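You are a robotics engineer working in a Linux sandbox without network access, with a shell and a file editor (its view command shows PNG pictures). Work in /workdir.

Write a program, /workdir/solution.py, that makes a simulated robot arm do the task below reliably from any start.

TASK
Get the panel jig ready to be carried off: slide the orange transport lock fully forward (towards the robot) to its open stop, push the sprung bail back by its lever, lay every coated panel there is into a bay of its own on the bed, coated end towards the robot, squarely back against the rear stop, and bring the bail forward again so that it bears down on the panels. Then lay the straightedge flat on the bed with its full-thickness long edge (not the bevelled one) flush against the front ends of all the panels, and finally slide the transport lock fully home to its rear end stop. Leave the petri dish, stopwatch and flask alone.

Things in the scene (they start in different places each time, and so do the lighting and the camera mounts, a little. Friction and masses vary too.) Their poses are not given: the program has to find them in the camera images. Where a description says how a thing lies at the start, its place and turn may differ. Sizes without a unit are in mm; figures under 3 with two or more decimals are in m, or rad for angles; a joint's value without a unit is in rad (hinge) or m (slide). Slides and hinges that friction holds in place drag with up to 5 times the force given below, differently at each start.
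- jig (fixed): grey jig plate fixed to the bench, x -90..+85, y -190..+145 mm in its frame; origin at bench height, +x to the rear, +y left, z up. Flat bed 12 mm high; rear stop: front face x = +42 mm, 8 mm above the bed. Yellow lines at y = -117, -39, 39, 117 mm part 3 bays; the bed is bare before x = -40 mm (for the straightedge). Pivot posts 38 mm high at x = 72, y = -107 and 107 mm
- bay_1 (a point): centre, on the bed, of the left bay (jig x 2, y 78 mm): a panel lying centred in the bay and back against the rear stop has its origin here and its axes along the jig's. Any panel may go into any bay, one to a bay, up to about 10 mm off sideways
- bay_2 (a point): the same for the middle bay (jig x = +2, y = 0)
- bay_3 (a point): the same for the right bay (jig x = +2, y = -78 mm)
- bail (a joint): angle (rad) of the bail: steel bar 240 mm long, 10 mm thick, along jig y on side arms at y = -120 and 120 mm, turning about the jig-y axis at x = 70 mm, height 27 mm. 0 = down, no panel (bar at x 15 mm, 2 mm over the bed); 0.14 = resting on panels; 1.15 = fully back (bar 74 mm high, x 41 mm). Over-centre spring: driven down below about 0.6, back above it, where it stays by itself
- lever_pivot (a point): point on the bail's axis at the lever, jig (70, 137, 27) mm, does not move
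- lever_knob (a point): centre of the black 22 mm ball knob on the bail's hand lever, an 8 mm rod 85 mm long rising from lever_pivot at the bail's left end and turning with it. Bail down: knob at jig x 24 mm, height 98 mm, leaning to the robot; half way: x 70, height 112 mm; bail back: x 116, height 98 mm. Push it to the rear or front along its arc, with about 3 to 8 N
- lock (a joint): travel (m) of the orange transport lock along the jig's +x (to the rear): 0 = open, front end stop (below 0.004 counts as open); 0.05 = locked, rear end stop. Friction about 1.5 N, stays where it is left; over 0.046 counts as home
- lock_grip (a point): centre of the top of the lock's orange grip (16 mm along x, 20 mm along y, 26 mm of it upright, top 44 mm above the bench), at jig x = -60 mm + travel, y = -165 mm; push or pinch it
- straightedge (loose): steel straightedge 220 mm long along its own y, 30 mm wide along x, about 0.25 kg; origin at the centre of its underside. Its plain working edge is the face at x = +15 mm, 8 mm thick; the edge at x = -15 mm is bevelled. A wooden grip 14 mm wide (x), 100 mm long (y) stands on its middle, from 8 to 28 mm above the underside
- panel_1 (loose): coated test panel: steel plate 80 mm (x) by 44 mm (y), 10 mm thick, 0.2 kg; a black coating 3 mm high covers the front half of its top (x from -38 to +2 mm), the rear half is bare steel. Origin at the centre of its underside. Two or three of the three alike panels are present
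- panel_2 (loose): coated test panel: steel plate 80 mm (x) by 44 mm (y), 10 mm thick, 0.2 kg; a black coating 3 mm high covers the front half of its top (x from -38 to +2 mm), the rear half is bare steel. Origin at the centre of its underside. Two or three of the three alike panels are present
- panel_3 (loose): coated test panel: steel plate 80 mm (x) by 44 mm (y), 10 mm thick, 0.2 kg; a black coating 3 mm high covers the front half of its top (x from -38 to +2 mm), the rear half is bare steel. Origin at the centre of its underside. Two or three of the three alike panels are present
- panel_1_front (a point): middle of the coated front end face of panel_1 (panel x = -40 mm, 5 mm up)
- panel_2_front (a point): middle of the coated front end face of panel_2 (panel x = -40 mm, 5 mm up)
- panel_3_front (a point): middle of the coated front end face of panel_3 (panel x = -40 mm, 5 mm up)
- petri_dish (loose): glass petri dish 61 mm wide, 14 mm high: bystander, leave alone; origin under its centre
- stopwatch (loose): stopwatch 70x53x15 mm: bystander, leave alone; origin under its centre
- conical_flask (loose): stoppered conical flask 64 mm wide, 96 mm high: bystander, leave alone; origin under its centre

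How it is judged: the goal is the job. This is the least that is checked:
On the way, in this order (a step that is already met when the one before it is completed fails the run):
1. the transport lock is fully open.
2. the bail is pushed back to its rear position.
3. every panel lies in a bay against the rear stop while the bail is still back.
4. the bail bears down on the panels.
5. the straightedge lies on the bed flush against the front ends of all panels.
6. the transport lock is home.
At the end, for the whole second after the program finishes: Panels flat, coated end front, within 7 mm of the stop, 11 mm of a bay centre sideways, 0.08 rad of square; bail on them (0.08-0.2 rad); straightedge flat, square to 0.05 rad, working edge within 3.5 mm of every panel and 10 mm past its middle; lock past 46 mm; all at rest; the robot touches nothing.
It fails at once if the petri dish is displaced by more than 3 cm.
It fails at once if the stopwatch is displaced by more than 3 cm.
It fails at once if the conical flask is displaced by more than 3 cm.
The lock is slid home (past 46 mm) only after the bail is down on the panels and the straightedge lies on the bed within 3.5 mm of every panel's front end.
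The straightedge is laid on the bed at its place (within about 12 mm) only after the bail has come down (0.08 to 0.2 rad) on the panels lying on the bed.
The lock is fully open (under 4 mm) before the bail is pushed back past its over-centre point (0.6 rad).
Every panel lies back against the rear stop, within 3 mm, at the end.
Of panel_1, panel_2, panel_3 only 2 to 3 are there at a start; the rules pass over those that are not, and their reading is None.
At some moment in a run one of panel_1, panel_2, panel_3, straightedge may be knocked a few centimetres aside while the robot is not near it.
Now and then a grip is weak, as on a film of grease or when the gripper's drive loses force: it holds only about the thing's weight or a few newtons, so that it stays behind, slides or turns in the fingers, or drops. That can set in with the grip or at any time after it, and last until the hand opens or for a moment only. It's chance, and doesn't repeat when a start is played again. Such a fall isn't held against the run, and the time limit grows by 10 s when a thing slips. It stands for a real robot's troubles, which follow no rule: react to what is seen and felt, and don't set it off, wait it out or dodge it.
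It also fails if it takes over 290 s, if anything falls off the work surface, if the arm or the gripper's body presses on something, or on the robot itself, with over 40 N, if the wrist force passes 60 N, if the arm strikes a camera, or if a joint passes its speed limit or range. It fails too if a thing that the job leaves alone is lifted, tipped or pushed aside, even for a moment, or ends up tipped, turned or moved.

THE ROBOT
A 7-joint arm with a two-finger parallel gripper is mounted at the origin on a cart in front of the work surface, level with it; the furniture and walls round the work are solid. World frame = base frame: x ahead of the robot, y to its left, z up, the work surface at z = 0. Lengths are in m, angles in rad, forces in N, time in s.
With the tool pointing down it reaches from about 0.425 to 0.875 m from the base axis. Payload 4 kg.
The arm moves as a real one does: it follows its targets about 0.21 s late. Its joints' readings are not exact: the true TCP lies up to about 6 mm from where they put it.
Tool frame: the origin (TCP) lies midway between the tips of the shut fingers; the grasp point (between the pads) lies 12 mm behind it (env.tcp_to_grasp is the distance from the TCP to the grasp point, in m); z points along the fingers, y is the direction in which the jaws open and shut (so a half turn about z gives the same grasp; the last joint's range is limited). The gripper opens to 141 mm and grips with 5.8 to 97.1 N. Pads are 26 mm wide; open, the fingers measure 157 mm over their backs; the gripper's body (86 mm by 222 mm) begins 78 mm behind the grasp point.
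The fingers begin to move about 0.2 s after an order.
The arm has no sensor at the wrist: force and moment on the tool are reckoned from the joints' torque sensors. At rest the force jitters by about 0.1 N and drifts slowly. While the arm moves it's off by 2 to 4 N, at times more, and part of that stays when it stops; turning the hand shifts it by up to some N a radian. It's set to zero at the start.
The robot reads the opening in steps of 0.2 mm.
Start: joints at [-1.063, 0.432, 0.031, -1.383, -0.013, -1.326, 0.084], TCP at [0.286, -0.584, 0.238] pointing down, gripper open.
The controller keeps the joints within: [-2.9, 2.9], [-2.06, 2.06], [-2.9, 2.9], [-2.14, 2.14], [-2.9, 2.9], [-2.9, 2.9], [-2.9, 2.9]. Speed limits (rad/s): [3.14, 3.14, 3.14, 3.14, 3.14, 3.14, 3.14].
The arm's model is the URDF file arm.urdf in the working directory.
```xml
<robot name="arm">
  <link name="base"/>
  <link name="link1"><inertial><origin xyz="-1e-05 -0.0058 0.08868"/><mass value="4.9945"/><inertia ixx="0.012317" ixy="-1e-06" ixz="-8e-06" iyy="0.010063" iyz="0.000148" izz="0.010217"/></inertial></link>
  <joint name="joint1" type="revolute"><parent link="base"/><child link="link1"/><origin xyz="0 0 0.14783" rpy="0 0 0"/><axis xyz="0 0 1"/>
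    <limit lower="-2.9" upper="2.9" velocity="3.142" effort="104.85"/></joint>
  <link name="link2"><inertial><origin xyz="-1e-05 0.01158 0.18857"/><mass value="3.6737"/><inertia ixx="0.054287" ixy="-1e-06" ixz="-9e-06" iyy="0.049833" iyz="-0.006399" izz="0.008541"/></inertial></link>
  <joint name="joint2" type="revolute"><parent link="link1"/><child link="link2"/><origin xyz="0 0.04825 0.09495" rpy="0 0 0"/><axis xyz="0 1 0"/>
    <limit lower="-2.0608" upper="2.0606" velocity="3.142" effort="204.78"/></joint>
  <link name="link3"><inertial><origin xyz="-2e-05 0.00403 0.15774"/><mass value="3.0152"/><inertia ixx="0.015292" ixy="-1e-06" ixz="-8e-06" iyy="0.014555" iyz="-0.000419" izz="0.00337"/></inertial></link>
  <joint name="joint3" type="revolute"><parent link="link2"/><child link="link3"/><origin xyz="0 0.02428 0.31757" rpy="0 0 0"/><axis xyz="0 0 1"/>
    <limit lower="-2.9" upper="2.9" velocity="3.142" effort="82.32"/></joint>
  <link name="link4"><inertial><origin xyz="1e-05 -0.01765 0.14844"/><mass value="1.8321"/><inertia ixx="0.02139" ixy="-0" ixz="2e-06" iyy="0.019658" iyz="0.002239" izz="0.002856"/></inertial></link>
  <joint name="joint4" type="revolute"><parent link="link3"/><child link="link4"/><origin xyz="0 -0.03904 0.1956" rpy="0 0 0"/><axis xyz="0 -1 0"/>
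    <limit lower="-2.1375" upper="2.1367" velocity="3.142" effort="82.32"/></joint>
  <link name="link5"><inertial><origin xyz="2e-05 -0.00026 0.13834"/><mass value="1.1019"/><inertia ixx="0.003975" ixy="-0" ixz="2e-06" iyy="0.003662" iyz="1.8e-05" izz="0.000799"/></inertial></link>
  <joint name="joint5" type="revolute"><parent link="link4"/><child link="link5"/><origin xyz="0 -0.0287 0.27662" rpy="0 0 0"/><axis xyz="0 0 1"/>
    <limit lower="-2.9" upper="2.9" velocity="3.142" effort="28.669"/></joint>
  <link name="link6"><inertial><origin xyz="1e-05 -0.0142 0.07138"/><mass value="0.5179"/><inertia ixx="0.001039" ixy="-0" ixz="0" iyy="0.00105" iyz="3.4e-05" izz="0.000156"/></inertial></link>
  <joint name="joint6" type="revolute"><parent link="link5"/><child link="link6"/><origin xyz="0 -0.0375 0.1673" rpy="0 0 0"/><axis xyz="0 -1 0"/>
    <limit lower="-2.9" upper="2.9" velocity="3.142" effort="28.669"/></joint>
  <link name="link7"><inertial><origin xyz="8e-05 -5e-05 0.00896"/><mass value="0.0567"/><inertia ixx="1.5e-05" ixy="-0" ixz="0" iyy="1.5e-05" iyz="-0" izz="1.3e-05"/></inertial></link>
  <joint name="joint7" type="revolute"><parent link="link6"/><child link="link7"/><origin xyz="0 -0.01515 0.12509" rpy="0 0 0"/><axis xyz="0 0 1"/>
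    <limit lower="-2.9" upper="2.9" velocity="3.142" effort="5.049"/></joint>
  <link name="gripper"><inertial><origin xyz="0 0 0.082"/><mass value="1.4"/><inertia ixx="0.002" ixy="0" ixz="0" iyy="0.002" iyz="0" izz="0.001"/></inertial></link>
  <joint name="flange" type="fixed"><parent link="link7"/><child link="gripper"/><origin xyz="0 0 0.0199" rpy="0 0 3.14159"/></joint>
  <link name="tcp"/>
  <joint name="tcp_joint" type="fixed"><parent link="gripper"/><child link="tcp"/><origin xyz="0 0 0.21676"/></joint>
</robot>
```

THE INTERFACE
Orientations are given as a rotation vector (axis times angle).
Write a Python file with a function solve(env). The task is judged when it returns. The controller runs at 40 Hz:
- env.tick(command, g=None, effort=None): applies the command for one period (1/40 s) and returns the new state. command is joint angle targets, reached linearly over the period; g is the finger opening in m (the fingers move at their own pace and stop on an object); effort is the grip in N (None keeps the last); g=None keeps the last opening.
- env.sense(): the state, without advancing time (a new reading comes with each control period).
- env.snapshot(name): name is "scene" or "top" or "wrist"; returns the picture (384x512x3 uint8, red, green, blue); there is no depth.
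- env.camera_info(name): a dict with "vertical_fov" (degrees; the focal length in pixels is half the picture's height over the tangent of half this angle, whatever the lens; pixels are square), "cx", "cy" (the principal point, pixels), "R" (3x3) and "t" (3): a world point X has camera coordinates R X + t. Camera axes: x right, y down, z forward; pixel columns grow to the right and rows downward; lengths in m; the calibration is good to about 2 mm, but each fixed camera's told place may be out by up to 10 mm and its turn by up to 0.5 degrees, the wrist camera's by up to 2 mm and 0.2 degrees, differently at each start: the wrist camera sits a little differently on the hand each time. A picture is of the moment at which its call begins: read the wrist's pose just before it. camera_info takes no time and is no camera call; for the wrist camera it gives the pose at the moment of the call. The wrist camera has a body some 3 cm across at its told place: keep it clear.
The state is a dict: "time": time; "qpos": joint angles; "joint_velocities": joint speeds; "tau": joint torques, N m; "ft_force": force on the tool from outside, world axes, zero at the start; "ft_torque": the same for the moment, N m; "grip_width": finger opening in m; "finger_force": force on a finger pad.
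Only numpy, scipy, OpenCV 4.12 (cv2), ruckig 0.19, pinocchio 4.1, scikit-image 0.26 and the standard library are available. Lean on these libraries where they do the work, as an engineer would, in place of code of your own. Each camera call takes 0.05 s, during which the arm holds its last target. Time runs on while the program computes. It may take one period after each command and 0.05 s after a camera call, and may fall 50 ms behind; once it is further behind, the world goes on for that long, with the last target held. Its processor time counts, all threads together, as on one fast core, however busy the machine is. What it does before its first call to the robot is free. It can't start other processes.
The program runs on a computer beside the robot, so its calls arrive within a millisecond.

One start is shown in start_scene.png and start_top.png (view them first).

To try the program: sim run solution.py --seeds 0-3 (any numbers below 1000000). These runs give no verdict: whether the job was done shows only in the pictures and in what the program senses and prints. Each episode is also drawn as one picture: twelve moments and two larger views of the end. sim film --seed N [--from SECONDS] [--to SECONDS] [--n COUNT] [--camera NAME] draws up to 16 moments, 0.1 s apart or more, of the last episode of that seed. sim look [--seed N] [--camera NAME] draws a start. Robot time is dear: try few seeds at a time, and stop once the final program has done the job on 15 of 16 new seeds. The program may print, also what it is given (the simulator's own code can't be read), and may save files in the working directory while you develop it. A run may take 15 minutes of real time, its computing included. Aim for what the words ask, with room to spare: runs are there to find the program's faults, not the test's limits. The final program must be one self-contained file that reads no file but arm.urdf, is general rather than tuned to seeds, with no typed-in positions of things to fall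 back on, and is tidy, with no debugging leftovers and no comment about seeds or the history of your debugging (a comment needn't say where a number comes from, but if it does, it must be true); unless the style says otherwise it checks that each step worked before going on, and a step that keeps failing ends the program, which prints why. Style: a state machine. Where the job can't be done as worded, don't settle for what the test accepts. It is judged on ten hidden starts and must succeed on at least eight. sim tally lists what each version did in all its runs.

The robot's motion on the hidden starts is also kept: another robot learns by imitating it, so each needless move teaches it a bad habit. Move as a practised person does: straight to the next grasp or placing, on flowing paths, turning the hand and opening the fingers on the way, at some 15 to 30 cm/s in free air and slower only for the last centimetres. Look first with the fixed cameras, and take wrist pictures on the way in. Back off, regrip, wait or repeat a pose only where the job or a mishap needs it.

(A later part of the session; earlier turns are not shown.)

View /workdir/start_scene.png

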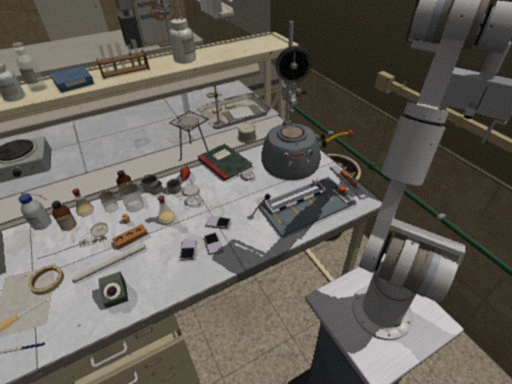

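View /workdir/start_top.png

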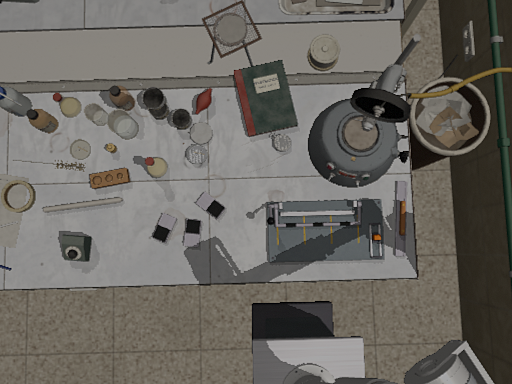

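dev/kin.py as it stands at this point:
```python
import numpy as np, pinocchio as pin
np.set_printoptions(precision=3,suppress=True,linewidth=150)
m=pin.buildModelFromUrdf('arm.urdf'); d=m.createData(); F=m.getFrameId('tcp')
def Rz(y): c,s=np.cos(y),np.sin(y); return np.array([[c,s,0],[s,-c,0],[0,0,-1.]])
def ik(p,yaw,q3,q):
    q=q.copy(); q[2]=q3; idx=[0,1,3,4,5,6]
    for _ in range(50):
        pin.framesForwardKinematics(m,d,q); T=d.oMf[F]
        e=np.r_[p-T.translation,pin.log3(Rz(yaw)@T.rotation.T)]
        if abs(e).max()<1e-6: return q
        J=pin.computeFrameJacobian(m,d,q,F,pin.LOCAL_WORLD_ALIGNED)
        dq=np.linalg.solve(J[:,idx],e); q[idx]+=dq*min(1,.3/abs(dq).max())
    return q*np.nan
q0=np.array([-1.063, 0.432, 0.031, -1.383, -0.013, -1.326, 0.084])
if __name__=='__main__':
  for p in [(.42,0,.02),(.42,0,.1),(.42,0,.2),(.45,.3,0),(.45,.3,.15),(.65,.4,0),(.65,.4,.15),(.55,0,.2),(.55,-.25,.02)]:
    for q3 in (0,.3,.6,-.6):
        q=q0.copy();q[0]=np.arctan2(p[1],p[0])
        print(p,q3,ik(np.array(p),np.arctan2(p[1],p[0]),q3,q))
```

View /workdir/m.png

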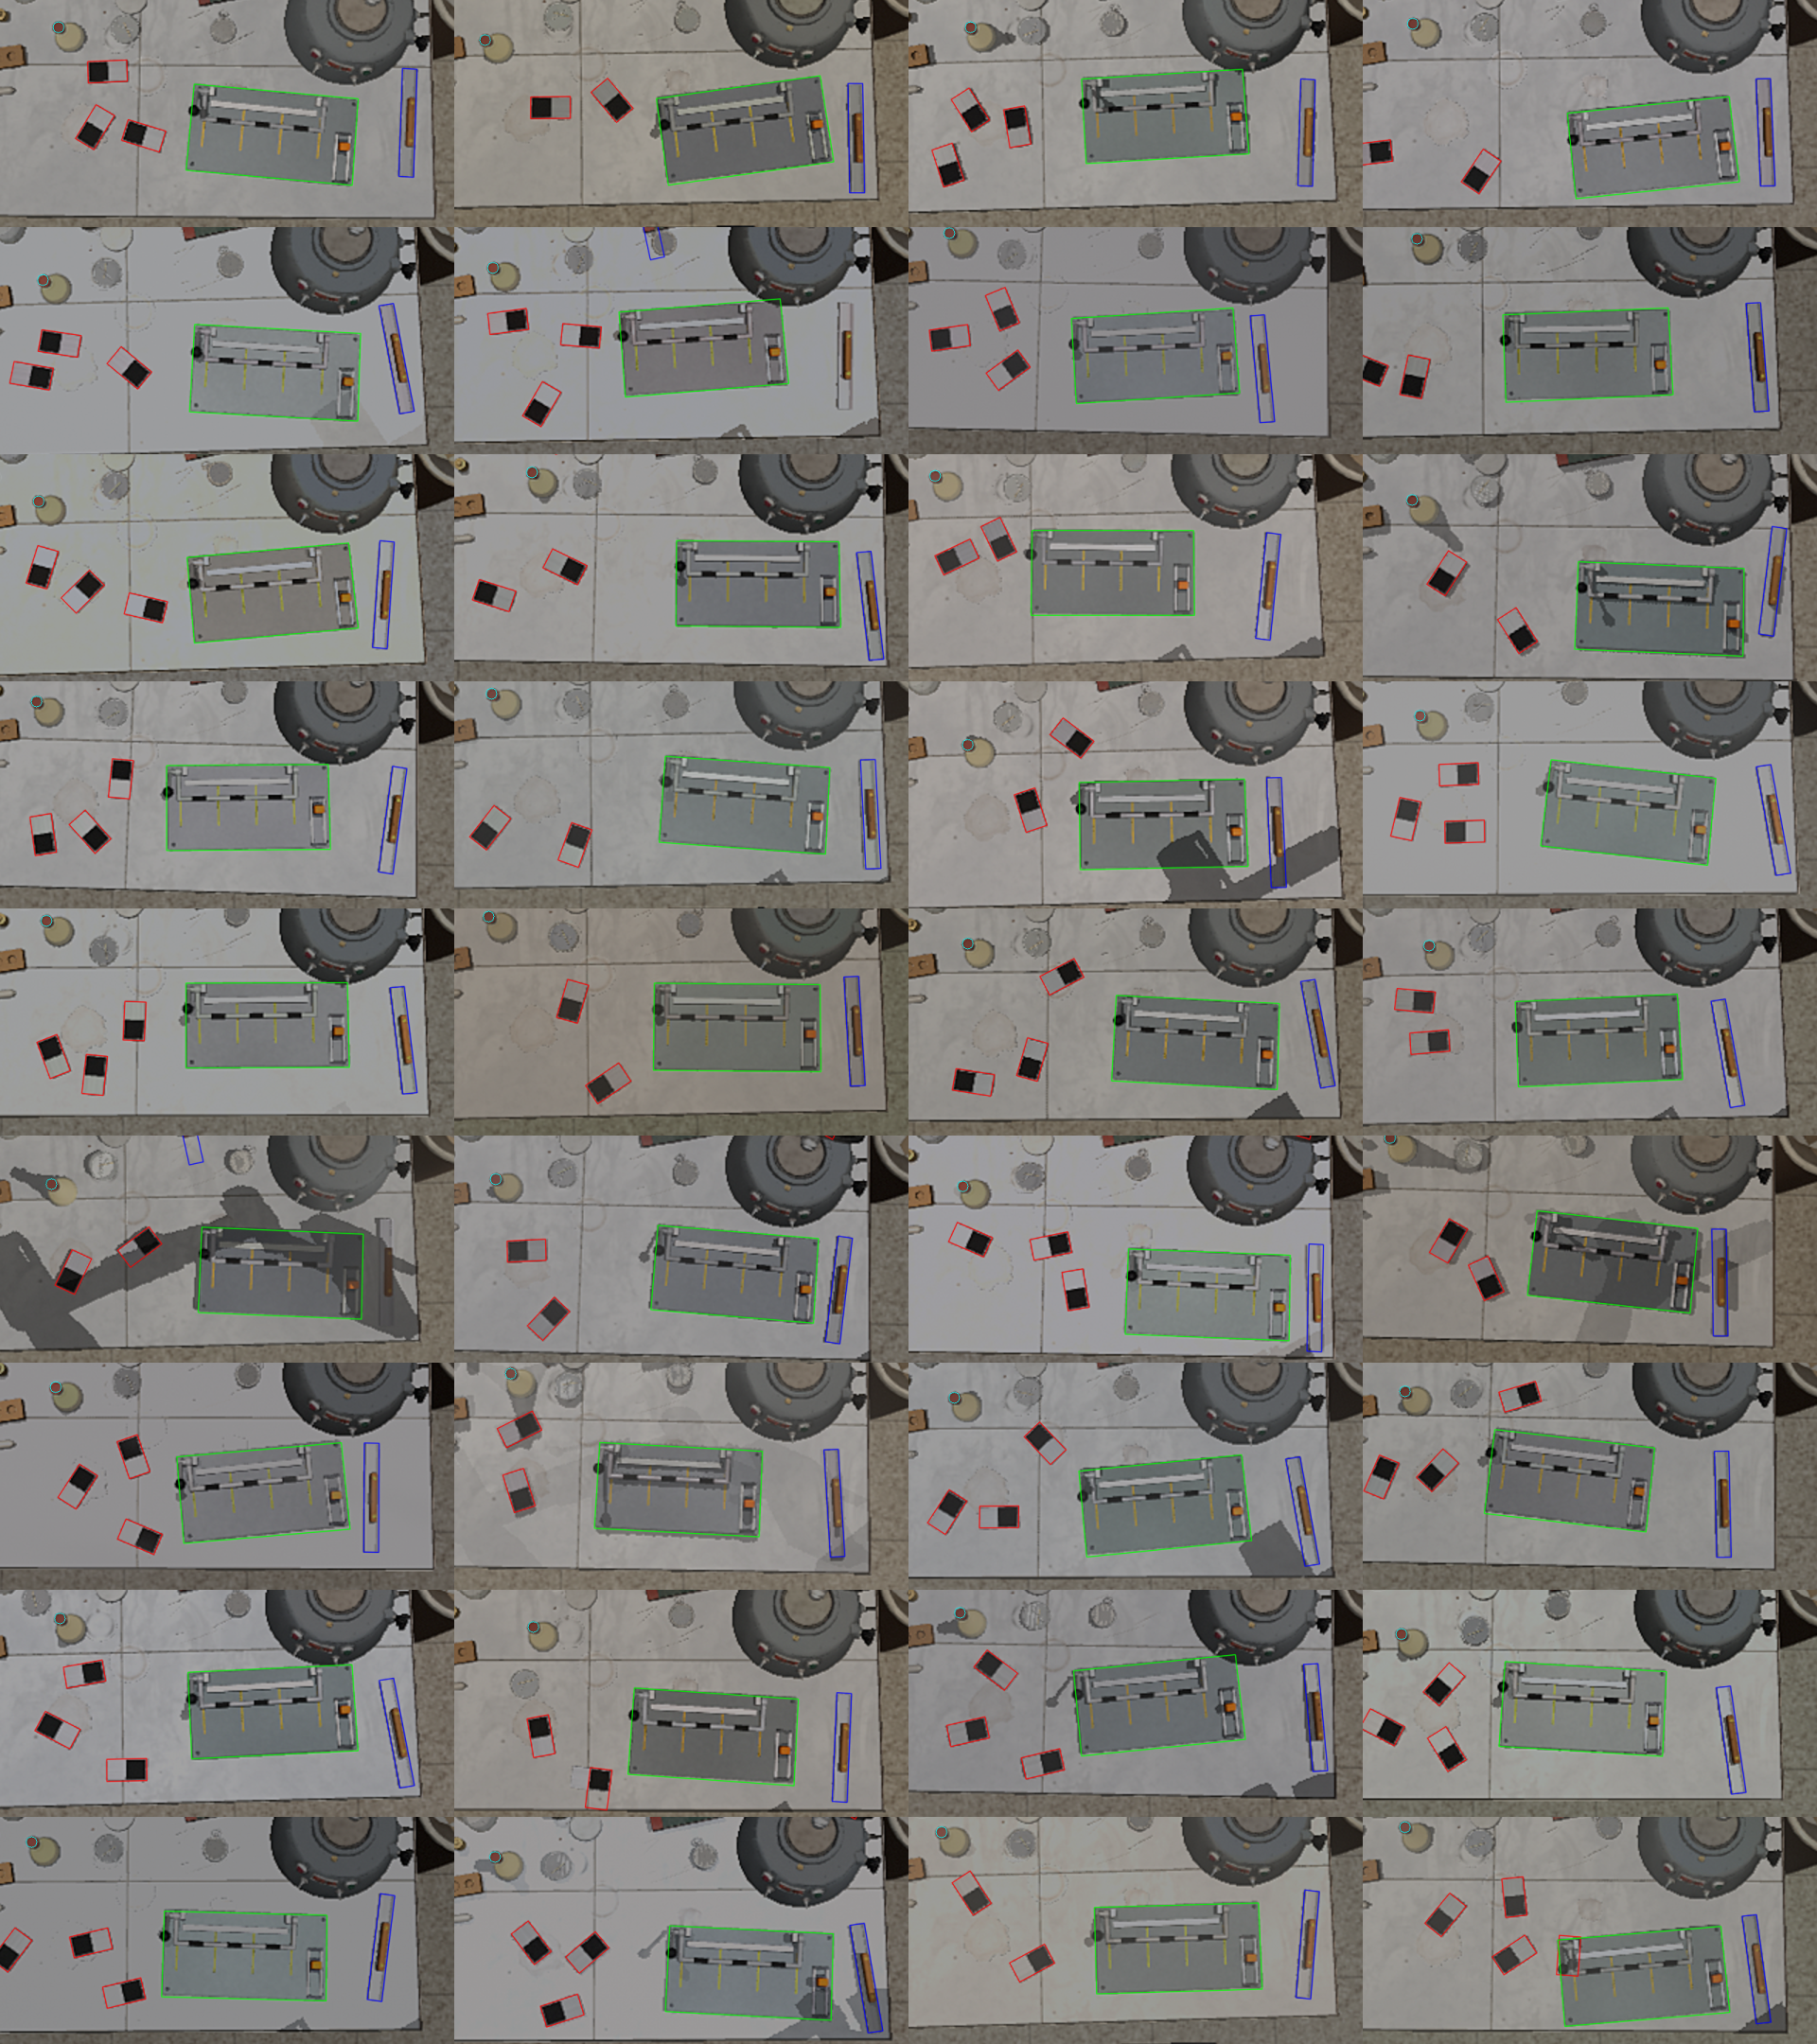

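```bash
cd /workdir; cat > dev/k2.py <<'E'
from kin import *
for p in [(.35,0,.028),(.36,0,.028),(.38,0,.028),(.40,0,.028),(.42,0,.015),(.36,0,.06),(.36,0,.12),(.35,.25,.003)]:
    q=q0.copy();q[0]=0
    for q3 in np.arange(0,-2.01,-.1):
        q=ik(np.array(p),np.arctan2(p[1],p[0]),q3,q)
        if round(q3*10)%3==0: print(p,q)
E
PYTHONPATH=dev python dev/k2.py
```

```text
Traceback (most recent call last):
  File "/workdir/dev/k2.py", line 1, in <module>
    from kin import *
  File "/workdir/dev/kin.py", line 1, in <module>
    import numpy as np, pinocchio as pin
ModuleNotFoundError: No module named 'pinocchio'
```

```bash
cd /workdir; python dev/k2.py
```

```text
(0.35, 0, 0.028) [ 0.137  0.168  0.    -2.345  0.    -0.629  0.137]
(0.35, 0, 0.028) [ 0.41   0.228 -0.3   -2.292  0.113 -0.635  0.026]
(0.35, 0, 0.028) [ 0.668  0.324 -0.6   -2.236  0.299 -0.657 -0.147]
(0.35, 0, 0.028) [ 0.876  0.49  -0.9   -2.18   0.586 -0.73  -0.421]
(0.35, 0, 0.028) [ 0.986  0.772 -1.2   -2.134  0.944 -0.932 -0.777]
(0.35, 0, 0.028) [ 0.962  1.176 -1.5   -2.112  1.26  -1.314 -1.096]
(0.35, 0, 0.028) [ 0.812  1.589 -1.8   -2.116  1.466 -1.776 -1.313]
(0.36, 0, 0.028) [ 0.133  0.184  0.    -2.324  0.    -0.634  0.133]
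(0.36, 0, 0.028) [ 0.404  0.245 -0.3   -2.269  0.12  -0.641  0.016]
(0.36, 0, 0.028) [ 0.657  0.343 -0.6   -2.213  0.313 -0.666 -0.164]
(0.36, 0, 0.028) [ 0.862  0.511 -0.9   -2.157  0.601 -0.744 -0.438]
(0.36, 0, 0.028) [ 0.971  0.791 -1.2   -2.112  0.954 -0.949 -0.782]
(0.36, 0, 0.028) [ 0.95   1.187 -1.5   -2.09   1.265 -1.326 -1.088]
(0.36, 0, 0.028) [ 0.806  1.592 -1.8   -2.094  1.474 -1.78  -1.295]
(0.38, 0, 0.028) [ 0.126  0.215  0.    -2.28   0.    -0.646  0.126]
(0.38, 0, 0.028) [ 0.391  0.278 -0.3   -2.224  0.134 -0.655 -0.004]
(0.38, 0, 0.028) [ 0.638  0.38  -0.6   -2.166  0.337 -0.685 -0.193]
(0.38, 0, 0.028) [ 0.836  0.55  -0.9   -2.111  0.628 -0.771 -0.465]
(0.38, 0, 0.028) [ 0.943  0.826 -1.2   -2.066  0.971 -0.98  -0.79 ]
(0.38, 0, 0.028) [ 0.928  1.208 -1.5   -2.046  1.274 -1.348 -1.072]
(0.38, 0, 0.028) [ 0.795  1.598 -1.8   -2.05   1.488 -1.787 -1.261]
(0.4, 0, 0.028) [ 0.12   0.246  0.    -2.236  0.    -0.66   0.12 ]
(0.4, 0, 0.028) [ 0.38   0.311 -0.3   -2.178  0.146 -0.671 -0.021]
(0.4, 0, 0.028) [ 0.62   0.415 -0.6   -2.12   0.359 -0.705 -0.218]
(0.4, 0, 0.028) [ 0.811  0.587 -0.9   -2.064  0.651 -0.799 -0.486]
(0.4, 0, 0.028) [ 0.916  0.86  -1.2   -2.021  0.985 -1.011 -0.793]
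(0.4, 0, 0.028) [ 0.905  1.228 -1.5   -2.001  1.283 -1.369 -1.054]
(0.4, 0, 0.028) [ 0.782  1.603 -1.8   -2.005  1.503 -1.792 -1.226]
(0.42, 0, 0.015) [ 0.114  0.301  0.    -2.201  0.    -0.64   0.114]
(0.42, 0, 0.015) [ 0.367  0.369 -0.3   -2.139  0.176 -0.656 -0.054]
(0.42, 0, 0.015) [ 0.598  0.479 -0.6   -2.078  0.415 -0.702 -0.272]
(0.42, 0, 0.015) [ 0.78   0.656 -0.9   -2.022  0.718 -0.814 -0.545]
(0.42, 0, 0.015) [ 0.881  0.928 -1.2   -1.982  1.044 -1.041 -0.83 ]
(0.42, 0, 0.015) [ 0.876  1.284 -1.5   -1.964  1.33  -1.399 -1.057]
(0.42, 0, 0.015) [ 0.764  1.643 -1.8   -1.968  1.549 -1.81  -1.198]
(0.36, 0, 0.06) [ 0.133  0.118  0.    -2.293 -0.    -0.731  0.133]
(0.36, 0, 0.06) [ 0.412  0.174 -0.3   -2.243  0.077 -0.733  0.059]
(0.36, 0, 0.06) [ 0.678  0.26  -0.6   -2.193  0.216 -0.744 -0.067]
(0.36, 0, 0.06) [ 0.898  0.41  -0.9   -2.142  0.456 -0.789 -0.292]
(0.36, 0, 0.06) [ 1.016  0.679 -1.2   -2.094  0.807 -0.945 -0.641]
(0.36, 0, 0.06) [ 0.987  1.074 -1.5   -2.067  1.153 -1.286 -1.001]
(0.36, 0, 0.06) [ 0.832  1.488 -1.8   -2.067  1.387 -1.731 -1.259]
(0.36, 0, 0.12) [ 0.133  0.015  0.    -2.222 -0.    -0.905  0.133]
(0.36, 0, 0.12) [ 0.43   0.062 -0.3   -2.179  0.023 -0.904  0.116]
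(0.36, 0, 0.12) [ 0.718  0.125 -0.6   -2.137  0.09  -0.903  0.065]
(0.36, 0, 0.12) [ 0.972  0.235 -0.9   -2.097  0.233 -0.91  -0.059]
(0.36, 0, 0.12) [ 1.119  0.468 -1.2   -2.052  0.531 -0.979 -0.358]
(0.36, 0, 0.12) [ 1.075  0.868 -1.5   -2.013  0.935 -1.24  -0.801]
(0.36, 0, 0.12) [ 0.892  1.301 -1.8   -2.004  1.229 -1.658 -1.159]
(0.35, 0.25, 0.003) [ 0.732  0.339  0.    -2.186 -0.    -0.617  0.112]
(0.35, 0.25, 0.003) [ 0.981  0.409 -0.3   -2.122  0.199 -0.637 -0.077]
(0.35, 0.25, 0.003) [ 1.206  0.523 -0.6   -2.058  0.457 -0.692 -0.312]
(0.35, 0.25, 0.003) [ 1.382  0.703 -0.9   -2.002  0.768 -0.817 -0.587]
(0.35, 0.25, 0.003) [ 1.482  0.975 -1.2   -1.963  1.088 -1.057 -0.857]
(0.35, 0.25, 0.003) [ 1.48   1.326 -1.5   -1.947  1.367 -1.417 -1.063]
(0.35, 0.25, 0.003) [ 1.374  1.677 -1.8   -1.952  1.585 -1.822 -1.185]
```

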